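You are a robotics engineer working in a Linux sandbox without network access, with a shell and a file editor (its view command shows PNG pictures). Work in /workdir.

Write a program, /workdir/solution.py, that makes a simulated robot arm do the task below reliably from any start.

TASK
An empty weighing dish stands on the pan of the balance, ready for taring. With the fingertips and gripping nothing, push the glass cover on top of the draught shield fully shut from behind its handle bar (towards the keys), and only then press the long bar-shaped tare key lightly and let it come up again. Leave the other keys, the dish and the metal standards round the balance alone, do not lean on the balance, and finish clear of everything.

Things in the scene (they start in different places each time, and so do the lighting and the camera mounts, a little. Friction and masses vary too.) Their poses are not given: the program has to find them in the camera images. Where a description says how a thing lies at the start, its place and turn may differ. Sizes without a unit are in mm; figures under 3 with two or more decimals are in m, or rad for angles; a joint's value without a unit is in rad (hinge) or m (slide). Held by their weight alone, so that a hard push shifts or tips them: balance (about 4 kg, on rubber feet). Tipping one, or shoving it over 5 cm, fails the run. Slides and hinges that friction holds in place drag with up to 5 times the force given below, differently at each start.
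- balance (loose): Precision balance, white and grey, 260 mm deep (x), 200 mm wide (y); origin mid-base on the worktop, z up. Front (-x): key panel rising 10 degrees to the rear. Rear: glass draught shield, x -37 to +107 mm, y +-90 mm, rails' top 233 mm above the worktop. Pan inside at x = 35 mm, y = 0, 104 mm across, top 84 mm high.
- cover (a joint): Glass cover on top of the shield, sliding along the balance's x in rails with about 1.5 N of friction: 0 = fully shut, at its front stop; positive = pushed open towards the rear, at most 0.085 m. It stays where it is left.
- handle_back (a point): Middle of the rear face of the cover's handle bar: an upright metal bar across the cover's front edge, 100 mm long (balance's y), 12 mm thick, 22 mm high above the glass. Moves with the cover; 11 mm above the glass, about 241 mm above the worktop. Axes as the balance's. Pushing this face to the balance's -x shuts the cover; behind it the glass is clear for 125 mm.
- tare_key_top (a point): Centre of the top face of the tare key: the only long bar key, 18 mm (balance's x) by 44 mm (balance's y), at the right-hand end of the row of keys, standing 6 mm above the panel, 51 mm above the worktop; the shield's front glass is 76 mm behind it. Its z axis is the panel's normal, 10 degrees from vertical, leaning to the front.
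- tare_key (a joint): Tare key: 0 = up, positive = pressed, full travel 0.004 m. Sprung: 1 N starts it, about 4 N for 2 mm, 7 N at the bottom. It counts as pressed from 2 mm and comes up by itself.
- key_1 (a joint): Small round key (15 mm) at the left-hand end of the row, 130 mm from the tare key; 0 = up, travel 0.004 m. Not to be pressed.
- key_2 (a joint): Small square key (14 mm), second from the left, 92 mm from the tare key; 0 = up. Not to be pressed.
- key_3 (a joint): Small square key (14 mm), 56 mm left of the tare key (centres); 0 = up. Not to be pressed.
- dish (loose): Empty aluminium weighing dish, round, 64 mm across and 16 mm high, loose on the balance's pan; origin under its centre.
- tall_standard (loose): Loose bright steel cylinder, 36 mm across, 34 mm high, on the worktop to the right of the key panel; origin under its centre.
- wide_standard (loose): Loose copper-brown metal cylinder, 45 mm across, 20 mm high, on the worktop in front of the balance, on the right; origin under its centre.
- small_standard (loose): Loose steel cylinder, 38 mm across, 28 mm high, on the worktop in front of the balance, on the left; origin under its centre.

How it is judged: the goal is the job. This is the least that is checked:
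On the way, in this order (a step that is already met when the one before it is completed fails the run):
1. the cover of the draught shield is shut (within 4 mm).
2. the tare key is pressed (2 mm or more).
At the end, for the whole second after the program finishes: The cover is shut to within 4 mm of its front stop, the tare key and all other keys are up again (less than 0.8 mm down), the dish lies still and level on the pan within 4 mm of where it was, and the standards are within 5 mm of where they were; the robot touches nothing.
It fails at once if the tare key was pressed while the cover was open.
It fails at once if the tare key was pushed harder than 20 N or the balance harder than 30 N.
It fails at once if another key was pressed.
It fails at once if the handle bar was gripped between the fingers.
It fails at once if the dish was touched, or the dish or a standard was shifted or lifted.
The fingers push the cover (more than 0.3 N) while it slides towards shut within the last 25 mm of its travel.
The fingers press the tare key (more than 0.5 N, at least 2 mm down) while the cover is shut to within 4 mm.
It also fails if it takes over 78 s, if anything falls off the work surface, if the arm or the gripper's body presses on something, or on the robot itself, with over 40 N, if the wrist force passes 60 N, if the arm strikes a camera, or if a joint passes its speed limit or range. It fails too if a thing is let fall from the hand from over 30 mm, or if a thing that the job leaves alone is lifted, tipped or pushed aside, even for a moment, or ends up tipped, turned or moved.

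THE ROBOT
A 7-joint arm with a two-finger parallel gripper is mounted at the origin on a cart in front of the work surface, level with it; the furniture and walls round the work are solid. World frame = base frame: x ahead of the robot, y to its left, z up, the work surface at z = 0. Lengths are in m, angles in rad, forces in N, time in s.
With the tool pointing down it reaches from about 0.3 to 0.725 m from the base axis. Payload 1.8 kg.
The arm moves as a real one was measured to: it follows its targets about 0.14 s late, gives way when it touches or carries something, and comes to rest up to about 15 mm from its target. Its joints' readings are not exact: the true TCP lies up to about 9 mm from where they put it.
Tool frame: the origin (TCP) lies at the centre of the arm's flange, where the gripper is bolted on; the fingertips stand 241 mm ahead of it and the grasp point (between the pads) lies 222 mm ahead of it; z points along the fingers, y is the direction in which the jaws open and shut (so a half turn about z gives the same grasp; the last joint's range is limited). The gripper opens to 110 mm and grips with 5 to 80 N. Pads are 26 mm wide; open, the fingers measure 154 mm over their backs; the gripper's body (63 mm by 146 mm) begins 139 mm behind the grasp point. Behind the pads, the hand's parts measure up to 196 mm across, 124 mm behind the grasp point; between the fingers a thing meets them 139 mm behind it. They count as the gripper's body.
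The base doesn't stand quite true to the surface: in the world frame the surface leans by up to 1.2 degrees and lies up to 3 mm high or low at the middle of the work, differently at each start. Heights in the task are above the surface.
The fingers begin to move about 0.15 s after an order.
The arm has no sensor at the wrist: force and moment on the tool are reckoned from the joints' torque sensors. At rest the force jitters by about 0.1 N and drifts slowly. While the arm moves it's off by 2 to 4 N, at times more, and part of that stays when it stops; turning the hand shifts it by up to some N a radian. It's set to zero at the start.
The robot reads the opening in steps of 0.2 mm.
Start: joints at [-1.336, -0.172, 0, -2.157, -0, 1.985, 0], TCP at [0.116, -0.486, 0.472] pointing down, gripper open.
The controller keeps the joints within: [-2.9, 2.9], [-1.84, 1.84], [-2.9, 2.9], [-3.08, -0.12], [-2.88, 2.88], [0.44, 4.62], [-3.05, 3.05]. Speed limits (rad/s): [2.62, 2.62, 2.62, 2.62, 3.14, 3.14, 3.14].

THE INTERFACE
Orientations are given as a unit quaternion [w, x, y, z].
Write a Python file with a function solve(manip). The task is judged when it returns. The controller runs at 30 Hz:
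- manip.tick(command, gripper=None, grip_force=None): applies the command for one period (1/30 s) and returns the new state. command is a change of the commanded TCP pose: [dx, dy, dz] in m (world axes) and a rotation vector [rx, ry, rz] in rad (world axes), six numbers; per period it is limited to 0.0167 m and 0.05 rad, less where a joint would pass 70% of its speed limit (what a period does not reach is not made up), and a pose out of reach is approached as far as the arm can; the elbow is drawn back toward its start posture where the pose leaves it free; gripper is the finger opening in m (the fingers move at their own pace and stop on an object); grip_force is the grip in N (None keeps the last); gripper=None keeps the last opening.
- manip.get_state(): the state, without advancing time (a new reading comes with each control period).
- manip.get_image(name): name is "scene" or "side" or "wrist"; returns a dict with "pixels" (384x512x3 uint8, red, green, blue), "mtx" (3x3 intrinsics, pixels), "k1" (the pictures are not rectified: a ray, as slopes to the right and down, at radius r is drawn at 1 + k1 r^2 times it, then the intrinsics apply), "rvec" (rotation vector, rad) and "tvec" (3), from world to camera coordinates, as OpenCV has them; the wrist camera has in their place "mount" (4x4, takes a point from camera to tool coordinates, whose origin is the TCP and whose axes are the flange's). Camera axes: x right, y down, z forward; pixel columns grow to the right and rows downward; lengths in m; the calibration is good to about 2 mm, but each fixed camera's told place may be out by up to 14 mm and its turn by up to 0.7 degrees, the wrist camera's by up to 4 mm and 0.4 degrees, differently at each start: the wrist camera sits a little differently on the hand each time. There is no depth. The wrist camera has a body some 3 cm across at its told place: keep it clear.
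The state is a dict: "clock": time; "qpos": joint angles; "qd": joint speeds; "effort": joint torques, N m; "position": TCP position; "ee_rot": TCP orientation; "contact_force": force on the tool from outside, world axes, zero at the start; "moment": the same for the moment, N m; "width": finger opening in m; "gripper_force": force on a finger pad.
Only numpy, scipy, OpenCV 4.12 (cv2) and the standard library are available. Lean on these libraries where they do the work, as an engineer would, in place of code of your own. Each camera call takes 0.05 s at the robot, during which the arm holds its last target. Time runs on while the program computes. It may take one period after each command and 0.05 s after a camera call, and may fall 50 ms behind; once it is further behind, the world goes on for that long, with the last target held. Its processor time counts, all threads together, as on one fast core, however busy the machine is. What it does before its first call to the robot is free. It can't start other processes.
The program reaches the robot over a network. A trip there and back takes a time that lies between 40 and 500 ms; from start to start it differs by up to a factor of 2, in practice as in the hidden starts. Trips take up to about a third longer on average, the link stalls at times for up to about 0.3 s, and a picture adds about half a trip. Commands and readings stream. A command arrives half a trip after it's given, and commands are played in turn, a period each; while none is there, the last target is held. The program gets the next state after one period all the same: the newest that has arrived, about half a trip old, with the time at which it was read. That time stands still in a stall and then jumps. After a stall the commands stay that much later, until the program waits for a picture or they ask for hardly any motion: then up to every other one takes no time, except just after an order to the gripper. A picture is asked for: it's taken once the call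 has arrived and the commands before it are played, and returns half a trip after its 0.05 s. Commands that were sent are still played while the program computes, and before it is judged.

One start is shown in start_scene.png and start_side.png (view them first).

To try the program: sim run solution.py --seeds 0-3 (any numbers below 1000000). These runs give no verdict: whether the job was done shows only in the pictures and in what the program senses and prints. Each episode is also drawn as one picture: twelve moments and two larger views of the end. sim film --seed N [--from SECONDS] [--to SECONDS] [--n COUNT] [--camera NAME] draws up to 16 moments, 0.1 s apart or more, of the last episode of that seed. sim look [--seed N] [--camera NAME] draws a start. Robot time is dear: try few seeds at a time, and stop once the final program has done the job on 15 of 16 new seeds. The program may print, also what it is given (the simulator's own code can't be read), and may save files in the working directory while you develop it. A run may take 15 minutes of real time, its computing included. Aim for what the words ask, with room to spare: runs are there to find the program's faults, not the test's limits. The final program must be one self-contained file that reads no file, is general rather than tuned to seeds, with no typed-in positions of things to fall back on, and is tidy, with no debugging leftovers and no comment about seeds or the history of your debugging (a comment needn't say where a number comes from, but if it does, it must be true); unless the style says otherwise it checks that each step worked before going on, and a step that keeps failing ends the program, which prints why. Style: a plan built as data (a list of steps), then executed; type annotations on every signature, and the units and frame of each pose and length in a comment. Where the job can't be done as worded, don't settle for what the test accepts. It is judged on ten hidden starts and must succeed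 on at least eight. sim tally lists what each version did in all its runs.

View /workdir/start_scene.png

View /workdir/start_side.png

```bash
cd /workdir; ls -la; sim --help; sim run --help; sim look --help; sim film --help; nproc; python3 -c "import cv2,scipy,numpy;print(cv2.__version__,scipy.__version__,numpy.__version__)"; pip list 2>/dev/null
```

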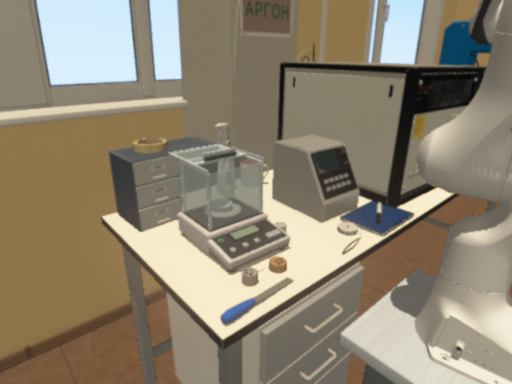

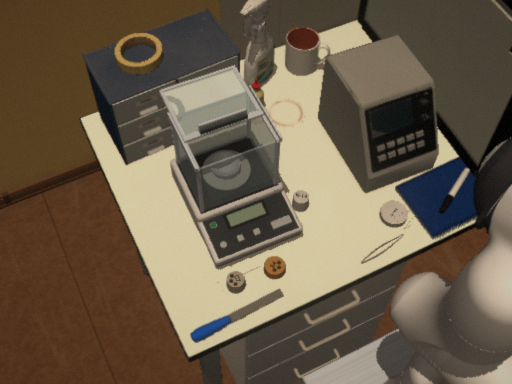

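```text
total 528
drwxr-xr-x  3 agent agent   4096 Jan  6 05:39 .
drwxr-xr-x 23 root  root    4096 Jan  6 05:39 ..
drwxr-xr-x  2 agent agent   4096 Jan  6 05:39 pics
-rw-r--r--  1 agent agent 216321 Jan  1  1970 start_scene.png
-rw-r--r--  1 agent agent 310445 Jan  1  1970 start_side.png
usage: sim [-h] {run,look,film,tally} ...

positional arguments:
  {run,look,film,tally}

options:
  -h, --help            show this help message and exit
usage: sim run [-h] [--seeds SEEDS] [--film] program

positional arguments:
  program

options:
  -h, --help     show this help message and exit
  --seeds SEEDS
  --film
usage: sim look [-h] [--seed SEED] [--camera CAMERA]

options:
  -h, --help       show this help message and exit
  --seed SEED
  --camera CAMERA
usage: sim film [-h] [--seed SEED] [--from START] [--to STOP] [--n N]
                [--camera CAMERA]

options:
  -h, --help       show this help message and exit
  --seed SEED
  --from START
  --to STOP
  --n N
  --camera CAMERA
4
4.12.0 1.16.1 2.3.5
```

```bash
cd /workdir; for s in 1 2 3; do sim look --seed $s; done; sim look --seed 1 --camera wrist; ls -la pics . ; sim tally
```

```text
picture: /workdir/pics/look_1.png
picture: /workdir/pics/look_2.png
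picture: /workdir/pics/look_3.png
picture: /workdir/pics/look_4.png
.:
total 528
drwxr-xr-x  3 agent agent   4096 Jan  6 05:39 .
drwxr-xr-x 23 root  root    4096 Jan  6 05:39 ..
drwxr-xr-x  2 agent agent   4096 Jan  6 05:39 pics
-rw-r--r--  1 agent agent 216321 Jan  1  1970 start_scene.png
-rw-r--r--  1 agent agent 310445 Jan  1  1970 start_side.png

pics:
total 900
drwxr-xr-x 2 agent agent   4096 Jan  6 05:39 .
drwxr-xr-x 3 agent agent   4096 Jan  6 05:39 ..
-rw-r--r-- 1 agent agent 218010 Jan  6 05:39 look_1.png
-rw-r--r-- 1 agent agent 223797 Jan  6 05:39 look_2.png
-rw-r--r-- 1 agent agent 220336 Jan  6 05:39 look_3.png
-rw-r--r-- 1 agent agent 242624 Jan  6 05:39 look_4.png
no runs yet
```

```bash
cd /workdir; for s in 1 2 3 4 5 6; do sim look --seed $s --camera side; done; python3 -c "
import cv2,numpy as np
a=[cv2.imread(f'pics/look_{i}.png') for i in range(1,11)]
print([x.shape for x in a])
cv2.imwrite('m.png',np.vstack([np.hstack(a[0:3]),np.hstack(a[4:7]),np.hstack(a[7:10])]))"
```

View /workdir/m.png

View /workdir/pics/look_4.png

```text
picture: /workdir/pics/look_5.png
picture: /workdir/pics/look_6.png
picture: /workdir/pics/look_7.png
picture: /workdir/pics/look_8.png
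picture: /workdir/pics/look_9.png
picture: /workdir/pics/look_10.png
[(384, 512, 3), (384, 512, 3), (384, 512, 3), (384, 512, 3), (384, 512, 3), (384, 512, 3), (384, 512, 3), (384, 512, 3), (384, 512, 3), (384, 512, 3)]
```

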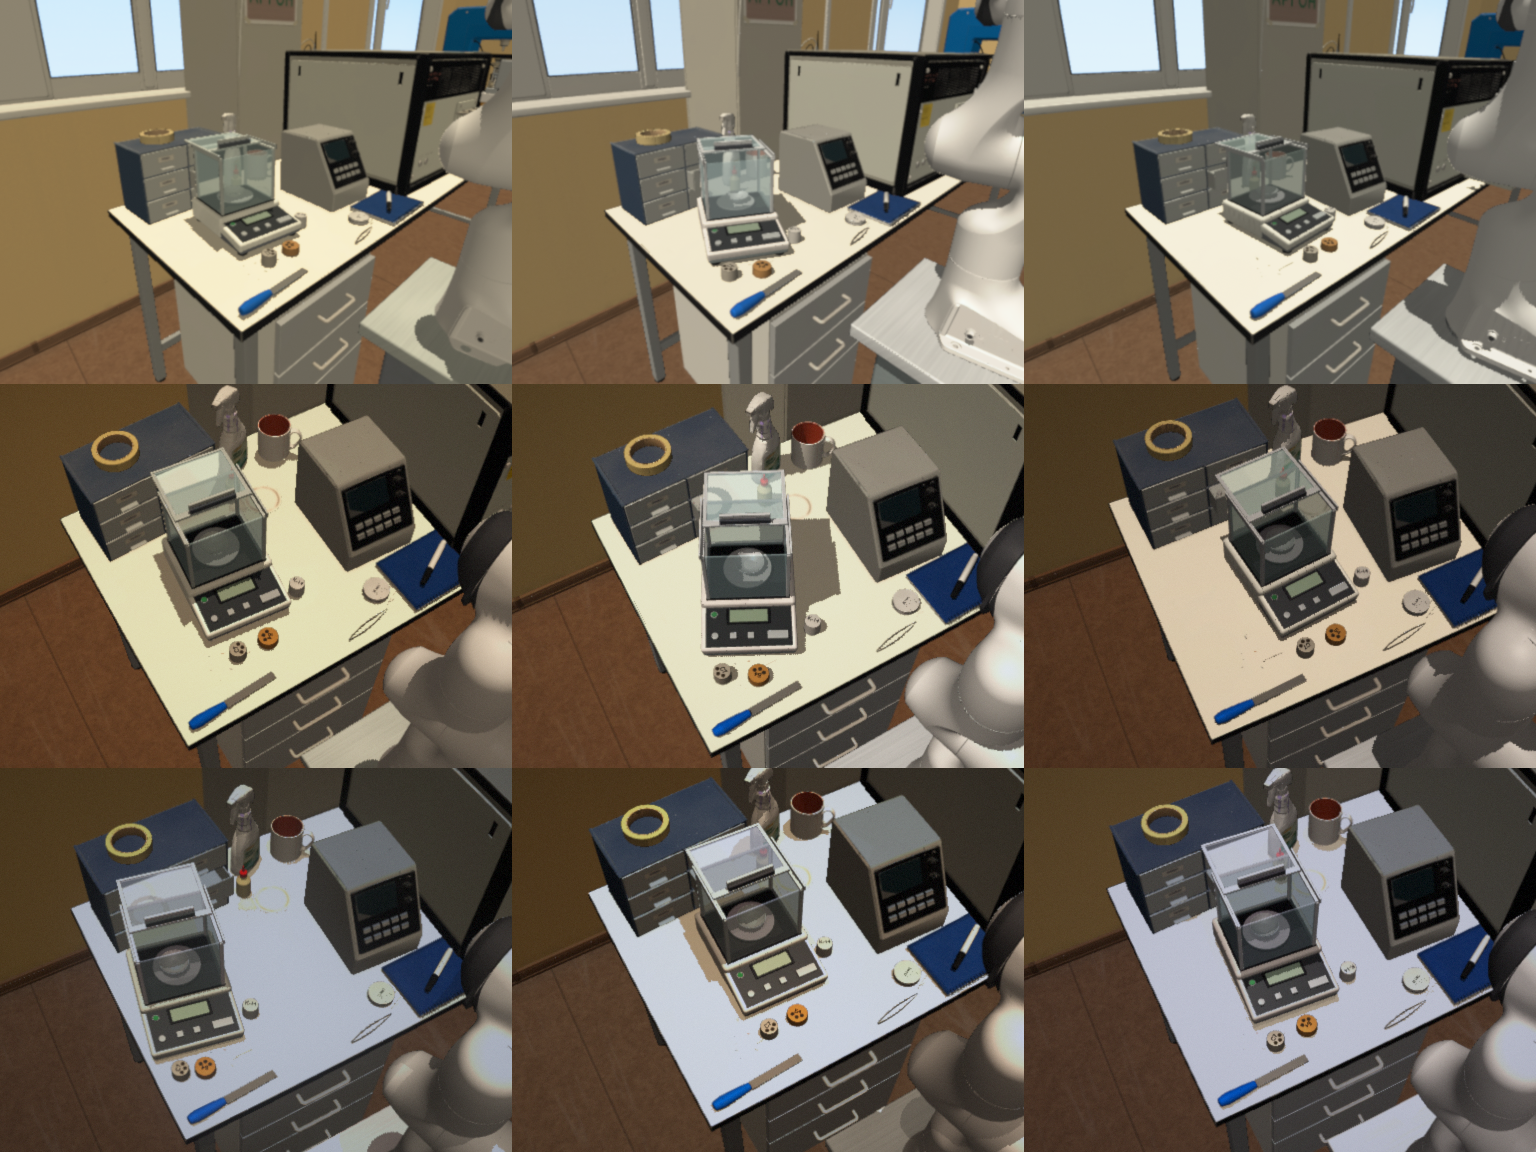

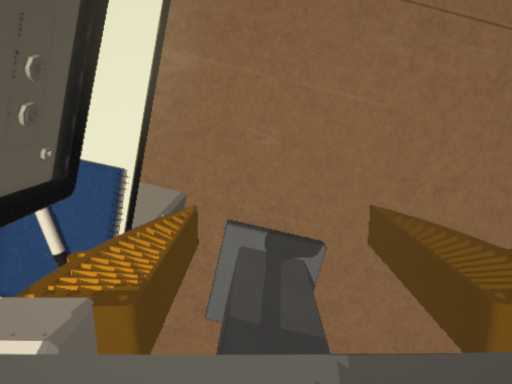

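```bash
cd /workdir; mkdir -p d; cat > p0.py <<'E'
import pickle, numpy as np, time
def solve(manip):
    np.set_printoptions(precision=4,suppress=True)
    s=manip.get_state(); print(s)
    out={'s':s}
    for n in ('scene','side','wrist'):
        im=manip.get_image(n); out[n]=im
        print(n,{k:v for k,v in im.items() if k!='pixels'}, manip.get_state()['clock'])
    for i in range(60): s=manip.tick([0]*6,gripper=0.0)
    print(s)
    out['closed']=manip.get_image('wrist')
    pickle.dump(out,open('/workdir/d/p0.pkl','wb'))
E
sim run p0.py --seeds 1; ls d pics
```

```text
seed 1: ran (5.03 s)
  peaks (forces smoothed over 0.04 s; joint_speed as a share of its limit): {'wrist_N': 0.06, 'joint_speed': 0.0}
  printed:
    {'clock': 0.0, 'qpos': array([-1.336 , -0.1725,  0.    , -2.1573,  0.    ,  1.9851, -0.    ]), 'qd': array([-0.0008, -0.0001,  0.001 ,  0.0007,  0.0005,  0.0005,  0.0006]), 'effort': array([  0.4439, -26.9736,   0.4092,  25.1219,   0.7672,   2.6411,
            -0.0169]), 'position': array([ 0.1163, -0.4861,  0.4726]), 'ee_rot': array([ 0.0001,  0.7851, -0.6194,  0.0001]), 'contact_force': array([0., 0., 0.]), 'moment': array([ 0.005 , -0.0113,  0.0034]), 'gripper_force': 0.0, 'width': 0.11049}
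    scene {'mtx': array([[338.0218,   0.    , 253.6666],
           [  0.    , 338.0218, 185.7473],
           [  0.    ,   0.    ,   1.    ]]), 'k1': -0.04482211555739641, 'rvec': array([ 0.9477, -2.0999,  1.3868]), 'tvec': array([0.4193, 0.256 , 0.6129])} 0.3
    side {'mtx': array([[670.16  ,   0.    , 251.5393],
           [  0.    , 670.16  , 189.7398],
           [  0.    ,   0.    ,   1.    ]]), 'k1': -0.14248482846001057, 'rvec': array([ 1.3649, -2.424 ,  0.7168]), 'tvec': array([0.301 , 0.3913, 1.2641])} 0.7333
    wrist {'mtx': array([[357.1046,   0.    , 255.3339],
           [  0.    , 357.1046, 189.2365],
           [  0.    ,   0.    ,   1.    ]]), 'k1': -0.019503568316430457, 'mount': array([[-0.002 , -0.979 , -0.2039,  0.0672],
           [ 1.    , -0.0022,  0.0007, -0.0213],
           [-0.0012, -0.2039,  0.979 ,  0.0194],
           [ 0.    ,  0.    ,  0.    ,  1.    ]])} 1.15
    {'clock': 3.15, 'qpos': array([-1.336 , -0.1725,  0.    , -2.1573,  0.    ,  1.9851,  0.    ]), 'qd': array([ 0.0002, -0.0001, -0.0004,  0.0003,  0.0002,  0.0004,  0.0001]), 'effort': array([  0.5818, -26.8988,   0.5347,  25.1008,   0.7829,   2.6646,
            -0.0364]), 'position': array([ 0.1163, -0.4861,  0.4726]), 'ee_rot': array([ 0.0001,  0.7851, -0.6194,  0.0001]), 'contact_force': array([-0.1859,  0.1247,  0.1199]), 'moment': array([-0.0032, -0.0046, -0.0102]), 'gripper_force': 0.0, 'width': 0.000522}
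seed 1 drawn, picture: /workdir/pics/film_1_1.png
1 run
d:
p0.pkl

pics:
film_1_1.png
look_1.png
look_10.png
look_2.png
look_3.png
look_4.png
look_5.png
look_6.png
look_7.png
look_8.png
look_9.png
```

```bash
cd /workdir; cat > u.py <<'E'
import pickle,cv2,numpy as np
from scipy.spatial.transform import Rotation as Rot
np.set_printoptions(precision=4,suppress=True,linewidth=160)
def ray(im,uv):
    p=cv2.undistortPoints(np.float64(uv).reshape(-1,1,2),im['mtx'],np.array([im['k1'],0,0,0])).reshape(-1,2)
    return np.c_[p,np.ones(len(p))]
def onz(im,uv,z):
    R=cv2.Rodrigues(im['rvec'])[0]; c=-R.T@im['tvec']; d=ray(im,uv)@R
    return c+d*((z-c[2])/d[:,2])[:,None]
E
python3 -c "
from u import *
o=pickle.load(open('d/p0.pkl','rb'))
for n in ('scene','side'):
    R=cv2.Rodrigues(o[n]['rvec'])[0]; print(n,-R.T@o[n]['tvec'],R[2])
print(onz(o['side'],[[238,214],[272,215]],.055), onz(o['side'],[[212,120]],.245),onz(o['side'],[[190,360],[62,137]],0),onz(o['side'],[[215,165]],.084))
cv2.imwrite('m.png',np.hstack([cv2.resize(o[n]['pixels'][...,::-1],None,fx=2,fy=2,interpolation=cv2.INTER_CUBIC) for n in ('side','closed')]))
"
```

View /workdir/m.png

View /workdir/pics/film_1_1.png

```text
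scene [-0.0666  0.6219  0.4754] [ 0.6867 -0.6108 -0.3942]
side [-0.1388  0.4502  1.2727] [ 0.457  -0.2873 -0.8418]
[[0.4851 0.0907 0.055 ]
 [0.446  0.0306 0.055 ]] [[0.5973 0.0813 0.245 ]] [[0.2765 0.325  0.    ]
 [0.9153 0.3273 0.    ]] [[0.6014 0.079  0.084 ]]
```

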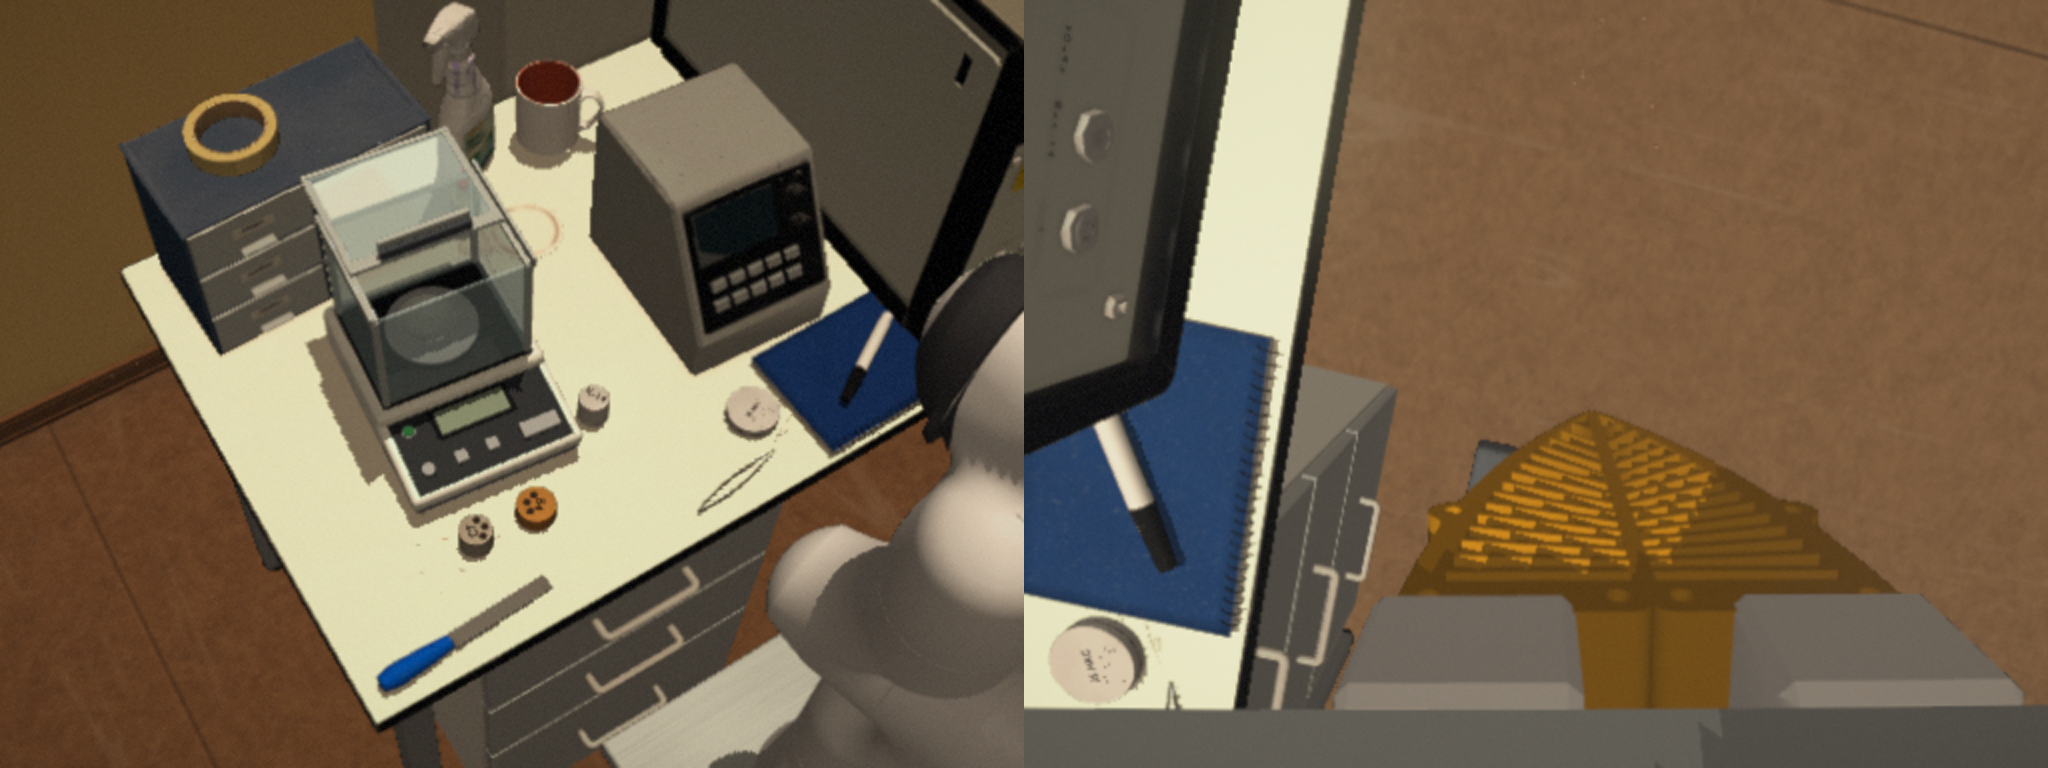

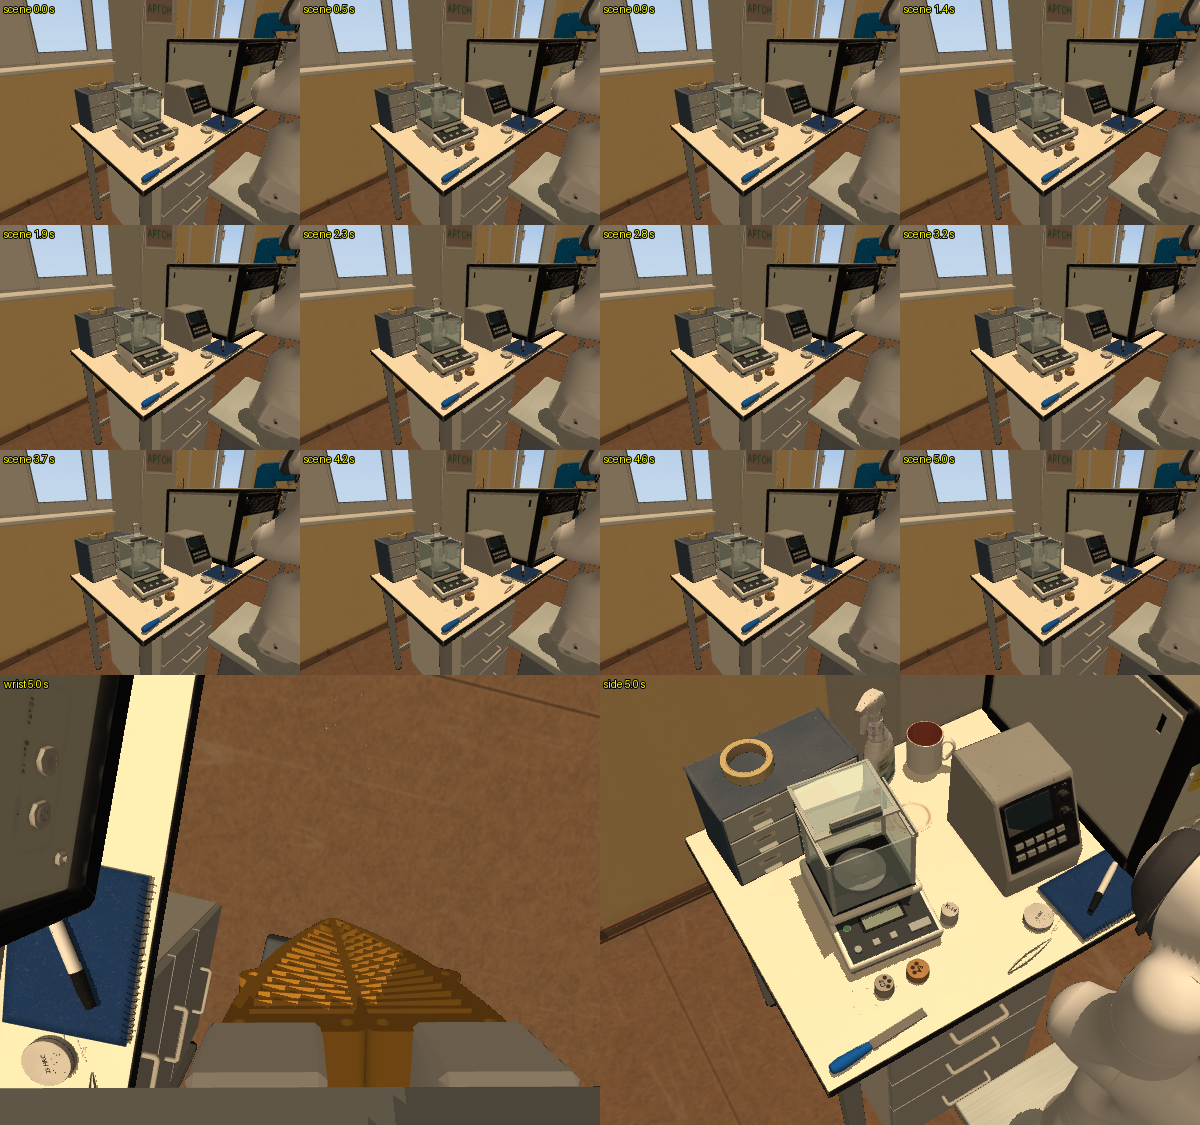

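```bash
cd /workdir; python3 -c "
from u import *
o=pickle.load(open('d/p0.pkl','rb'))
cv2.imwrite('m.png',cv2.resize(o['scene']['pixels'][...,::-1],None,fx=3,fy=3,interpolation=cv2.INTER_CUBIC))
sc=o['scene']
print(onz(sc,[[398,193]],0),onz(o['side'],[[455,168],[330,22]],0))
R=cv2.Rodrigues(sc['rvec'])[0]; c=-R.T@sc['tvec']
b=onz(sc,[[398,193]],0)[0]
for uv in ([416,57],):
  d=(ray(sc,[uv])@R)[0]; t=np.linalg.norm(b[:2]-c[:2])/np.linalg.norm(d[:2]); print(c+t*d)
"
```

View /workdir/m.png

```text
[[ 0.3882 -0.4469  0.    ]] [[ 0.3578 -0.4243  0.    ]
 [ 0.9058 -0.4505  0.    ]]
[ 0.4044 -0.4399  0.4398]
```

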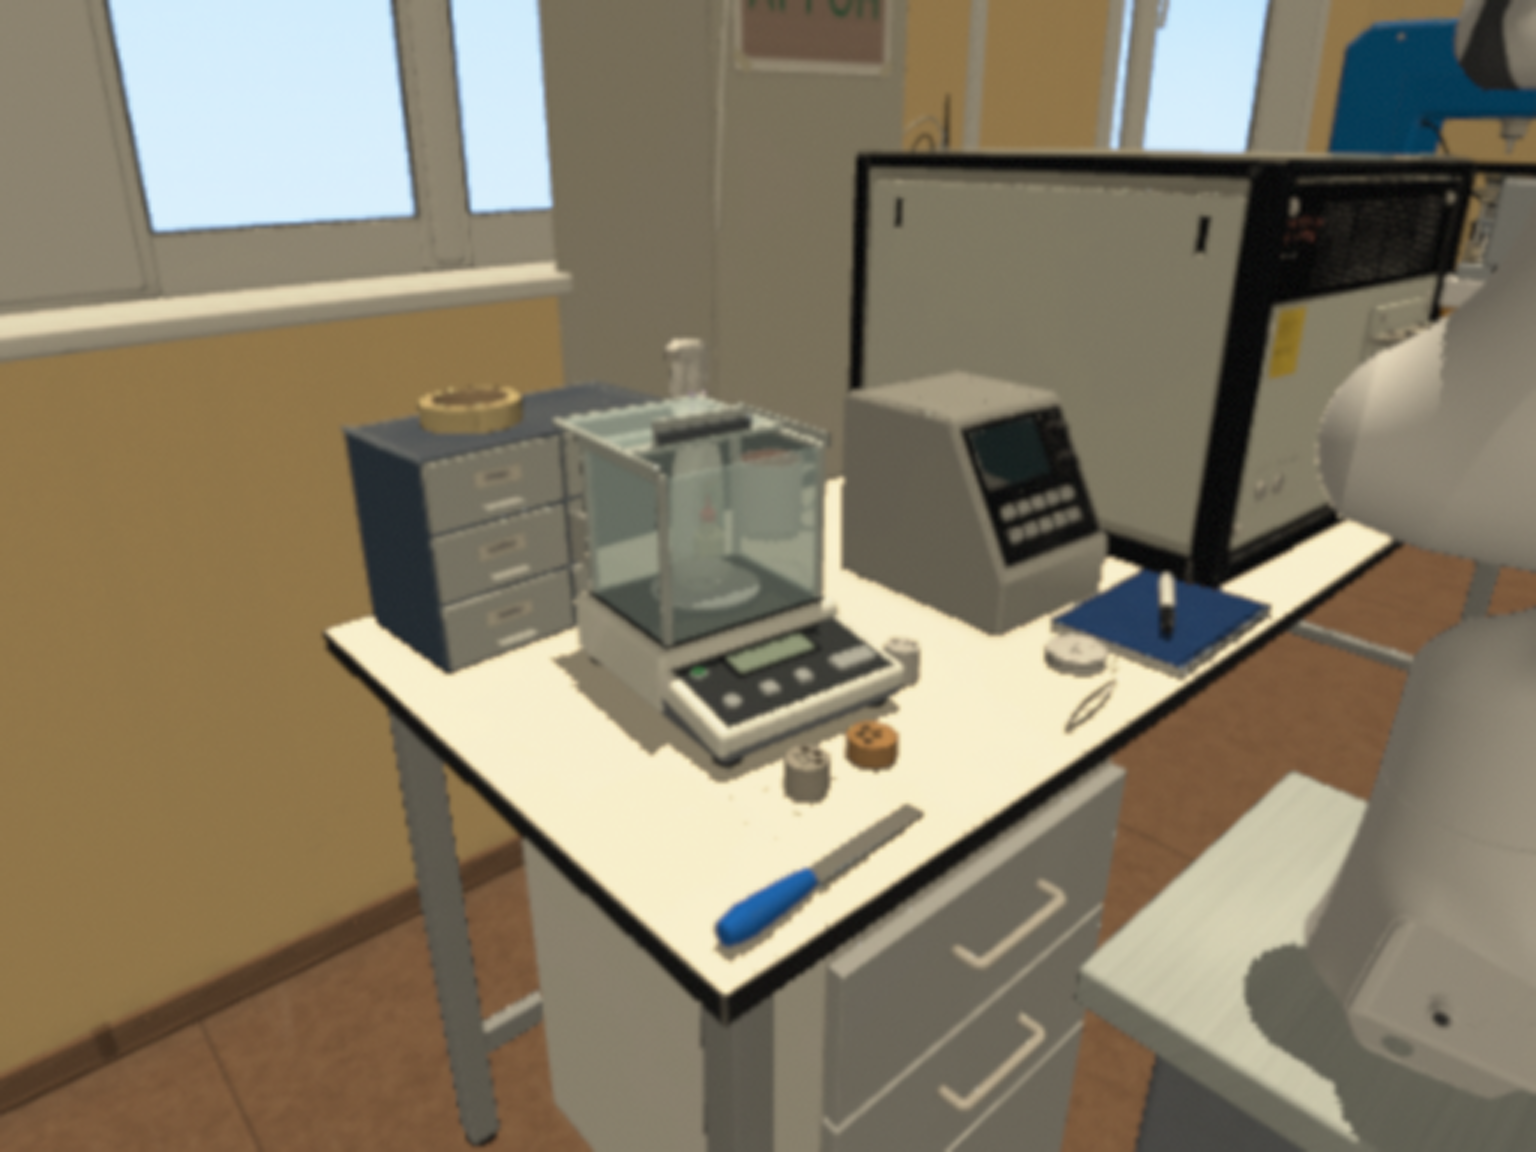

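```bash
cd /workdir; cat > p1.py <<'E'
import pickle, numpy as np
from scipy.spatial.transform import Rotation as Rot
def solve(manip):
    np.set_printoptions(precision=4,suppress=True)
    log=[];ims=[]
    s=manip.get_state()
    C={'p':s['position'].copy(),'R':Rot.from_quat(s['ee_rot'],scalar_first=True),'g':None}
    def to(p,R):
        s=manip.tick(np.r_[p-C['p'],(R*C['R'].inv()).as_rotvec()],gripper=C['g']);C['p']=p.copy();C['R']=R
        log.append((p.copy(),R.as_quat(),s));return s
    def down(yaw,tilt=0): return Rot.from_euler('ZYX',[yaw,-tilt,np.pi])
    def line(p,R,T):
        p0,R0=C['p'].copy(),C['R'];p=np.array(p);w=(R*R0.inv()).as_rotvec();n=int(T*30)
        for i in range(1,n+1):
            u=i/n;u=u*u*(3-2*u);to(p0+u*(p-p0),Rot.from_rotvec(u*w)*R0)
    def hold(T):
        for i in range(int(T*30)): s=to(C['p'],C['R'])
        return s
    def snap():
        hold(.8);im=manip.get_image('wrist');s=hold(.1);im['s']=s;ims.append(im)
        print(s['clock'],'err',(s['position']-C['p'])*1e3,np.degrees((Rot.from_quat(s['ee_rot'],scalar_first=True)*C['R'].inv()).as_rotvec()),s['contact_force'],s['qpos'])
    fixed={n:manip.get_image(n) for n in('side','scene')}
    a0=np.arctan2(C['p'][1],C['p'][0])
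    line([.38*np.cos(a0),.38*np.sin(a0),.58],down(a0),1.5)
    for i in range(1,76):
        u=i/75;u=u*u*(3-2*u);a=a0*(1-u);to(np.array([.38*np.cos(a),.38*np.sin(a),.58]),down(a))
    for p in ([.45,.08,.58],[.53,.08,.58],[.62,.08,.56],[.53,-.02,.56],[.53,.18,.56],[.50,.08,.53]):
        line(p,down(0),1.3);snap()
    line([.38,.08,.55],down(0),1.3)
    line([.38,.08,.38],down(0,np.radians(10)),1.5);snap()
    line([.38,.03,.34],down(0,np.radians(10)),1.);snap()
    C['g']=0.;hold(.8);snap()
    fixed['side2']=manip.get_image('side');fixed['scene2']=manip.get_image('scene')
    for d in ([.003,0,0],[.003,0,0],[-.003,0,0],[-.003,0,0],[0,0,.003],[0,0,.003],[0,0,-.003],[0,0,-.003]):
        line(C['p']+d,C['R'],.2);s=hold(.7);print(d,(s['position']-C['p'])*1e3,s['contact_force'])
    pickle.dump((log,ims,fixed),open('/workdir/d/p1.pkl','wb'))
E
sim run p1.py --seeds 1; python3 -c "
from u import *
log,ims,fx=pickle.load(open('d/p1.pkl','rb'))
a=[i['pixels'][...,::-1] for i in ims]
cv2.imwrite('m.png',np.vstack([np.hstack(a[i:i+3]) for i in (0,3,6)]))"
```

View /workdir/m.png

```text
seed 1: ran (38.91 s)
  peaks (forces smoothed over 0.04 s; joint_speed as a share of its limit): {'wrist_N': 1.0, 'joint_speed': 0.21}
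  printed:
    7.3833 err [-4.7305 -2.1842 -4.0146] [0.705  0.2674 0.6184] [1.6261 4.5138 0.2815] [-0.104  -0.3508  0.2294 -2.0585  0.0919  1.7122  0.0877]
    10.0167 err [-2.4653 -1.9365 -5.0145] [ 1.0001 -0.2209  0.7368] [ 0.2217  4.2287 -0.1079] [ 0.0256 -0.0938  0.1122 -1.8091  0.0276  1.7218  0.1205]
    12.6667 err [-2.1727 -1.6355 -4.8161] [ 0.9738 -0.1287  0.4112] [ 0.5188  3.7593 -0.1244] [ 0.0783  0.1985  0.0515 -1.4943  0.0065  1.6969  0.1208]
    15.3167 err [ 8.5075  2.2038 -3.3912] [ 0.5919  0.8806 -0.7928] [ 1.8528  5.5099 -0.0741] [ 0.017  -0.0711 -0.0498 -1.8256  0.0065  1.739  -0.0199]
    17.9667 err [-2.9252 -3.2788 -4.4338] [0.1795 0.1587 0.7013] [ 0.8913  5.5786 -0.1116] [ 0.2064 -0.0222  0.1151 -1.774   0.0065  1.7503  0.308 ]
    20.5917 err [ 8.7691  3.7677 -3.839 ] [ 0.3494  1.0754 -0.7867] [ 1.2855  4.4932 -0.0856] [ 0.1838 -0.1406 -0.0207 -1.981   0.0065  1.8229  0.1753]
    24.7583 err [ 0.6693 -2.3476 -0.1587] [0.7082 0.7301 0.5608] [1.1103 4.6651 1.0053] [ 0.1838 -0.4513  0.0185 -2.7155 -0.0161  2.4255  0.2036]
    27.1167 err [0.2733 3.0634 1.576 ] [ 0.7311  0.5236 -0.6807] [0.8455 5.2534 0.1908] [ 0.137  -0.3956 -0.0557 -2.7837 -0.0446  2.554   0.1319]
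    29.2667 err [0.3106 2.6634 1.6814] [ 0.3434  0.4721 -0.5322] [ 1.8948  5.9094 -0.4428] [ 0.121  -0.3956 -0.0397 -2.7837 -0.0446  2.5541  0.128 ]
    [0.003, 0, 0] [-2.2721  2.3884  1.4495] [ 1.5315  5.8806 -0.2873]
    [0.003, 0, 0] [-4.6378  2.1312  0.1435] [-0.2835  5.6355  0.0926]
    [-0.003, 0, 0] [-1.6525  2.3602  0.1647] [-0.7608  5.7334  0.5596]
    [-0.003, 0, 0] [1.328  2.5743 0.1748] [-1.0668  5.2982  0.6408]
    [0, 0, 0.003] [ 1.3301  2.5444 -2.8202] [-1.1024  5.3289  1.0543]
    [0, 0, 0.003] [ 1.3317  2.5117 -5.8179] [-1.0433  5.0537  0.8813]
    [0, 0, -0.003] [ 1.3327  2.5098 -2.8147] [-1.2133  5.2167  1.0605]
    [0, 0, -0.003] [1.3319 2.516  0.1871] [-1.0348  5.0801  0.9798]
seed 1 drawn, picture: /workdir/pics/film_2_1.png
1 run
```

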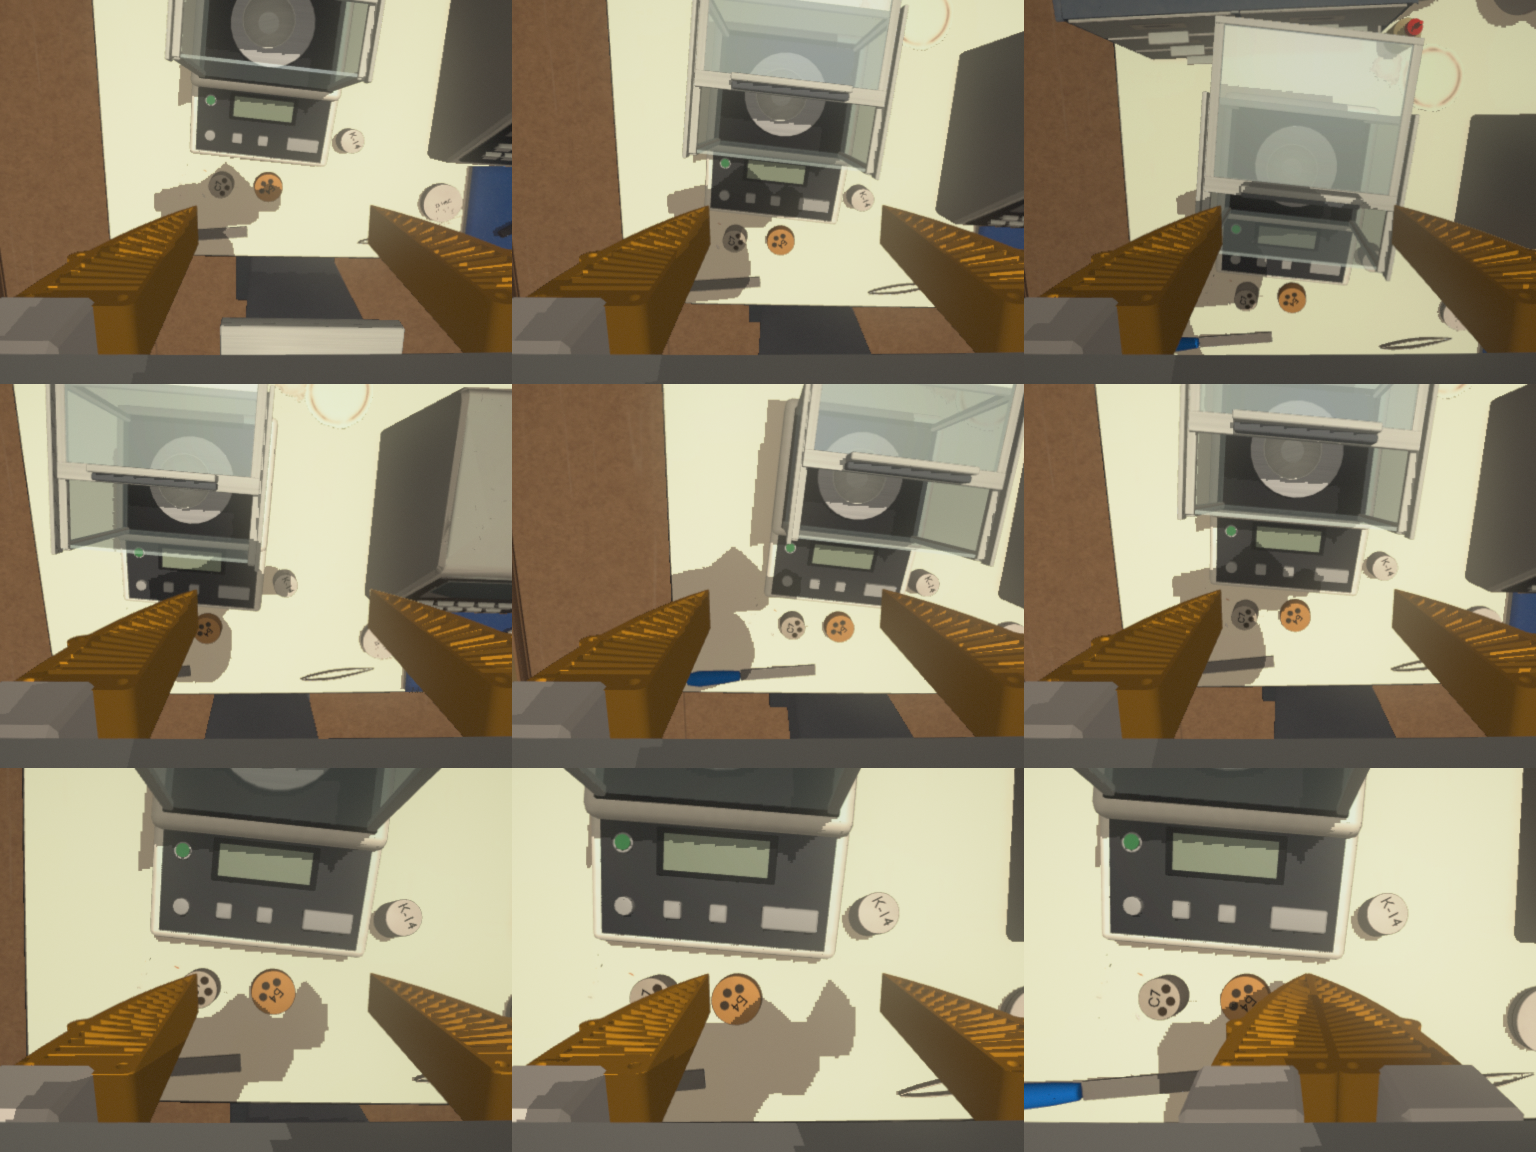

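```bash
cd /workdir; cat >> u.py <<'E'
def plot(series,fn,W=1800,H=230):
    cols=[(0,0,220),(0,150,0),(220,0,0),(0,0,0),(200,0,200),(0,160,200),(120,120,120)]
    out=[]
    for name,t,Y in series:
        Y=np.asarray(Y).reshape(len(t),-1);t=np.asarray(t)
        im=np.full((H,W,3),255,np.uint8);lo,hi=Y.min(),Y.max()+1e-9
        X=lambda v:(60+(v-t[0])/(t[-1]-t[0])*(W-70));Z=lambda v:(H-15-(v-lo)/(hi-lo)*(H-30))
        for v in np.arange(np.ceil(t[0]),t[-1],1 if t[-1]-t[0]<45 else 2):
            cv2.line(im,(int(X(v)),0),(int(X(v)),H),(230,230,230));cv2.putText(im,'%d'%v,(int(X(v)),H-2),0,.4,(0,0,0))
        st=10**np.floor(np.log10((hi-lo)/2));st*=(5 if (hi-lo)/st>15 else 2 if (hi-lo)/st>8 else 1)
        for v in np.arange(np.ceil(lo/st)*st,hi,st):
            cv2.line(im,(60,int(Z(v))),(W,int(Z(v))),(220,220,220));cv2.putText(im,'%.3g'%v,(2,int(Z(v))),0,.4,(0,0,0))
        for k in range(Y.shape[1]): cv2.polylines(im,[np.int32(np.c_[X(t),Z(Y[:,k])])],False,cols[k],1,cv2.LINE_AA)
        cv2.putText(im,name,(70,14),0,.5,(0,0,0));out.append(im)
    cv2.imwrite(fn,np.vstack(out))
E
python3 -c "
from u import *
log,ims,fx=pickle.load(open('d/p1.pkl','rb'))
t=np.array([l[2]['clock'] for l in log]);P=np.array([l[0] for l in log]);M=np.array([l[2]['position'] for l in log])
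Rc=Rot.from_quat([l[1] for l in log]);Rm=Rot.from_quat([l[2]['ee_rot'] for l in log],scalar_first=True)
tip=[0,0,.241]
plot([('cmd',t,P),('err',t,np.clip((M-P)*1e3,-25,25)),('tiperr',t,np.clip((M-P+Rm.apply(tip)-Rc.apply(tip))*1e3,-25,25)),('F',t,[l[2]['contact_force'] for l in log]),('M',t,[l[2]['moment'] for l in log]),('qd',t,[l[2]['qd'] for l in log])],'m.png')
cv2.imwrite('m2.png',np.vstack([np.hstack([cv2.resize(ims[i]['pixels'][y:y+170,x:x+300,::-1],None,fx=3,fy=3,interpolation=cv2.INTER_CUBIC) for i,x,y in r]) for r in (((1,140,30),(5,130,0)),((2,140,140),(8,50,30)),((4,212,40),(8,140,180)))]))
"
```

View /workdir/m.png

View /workdir/m2.png

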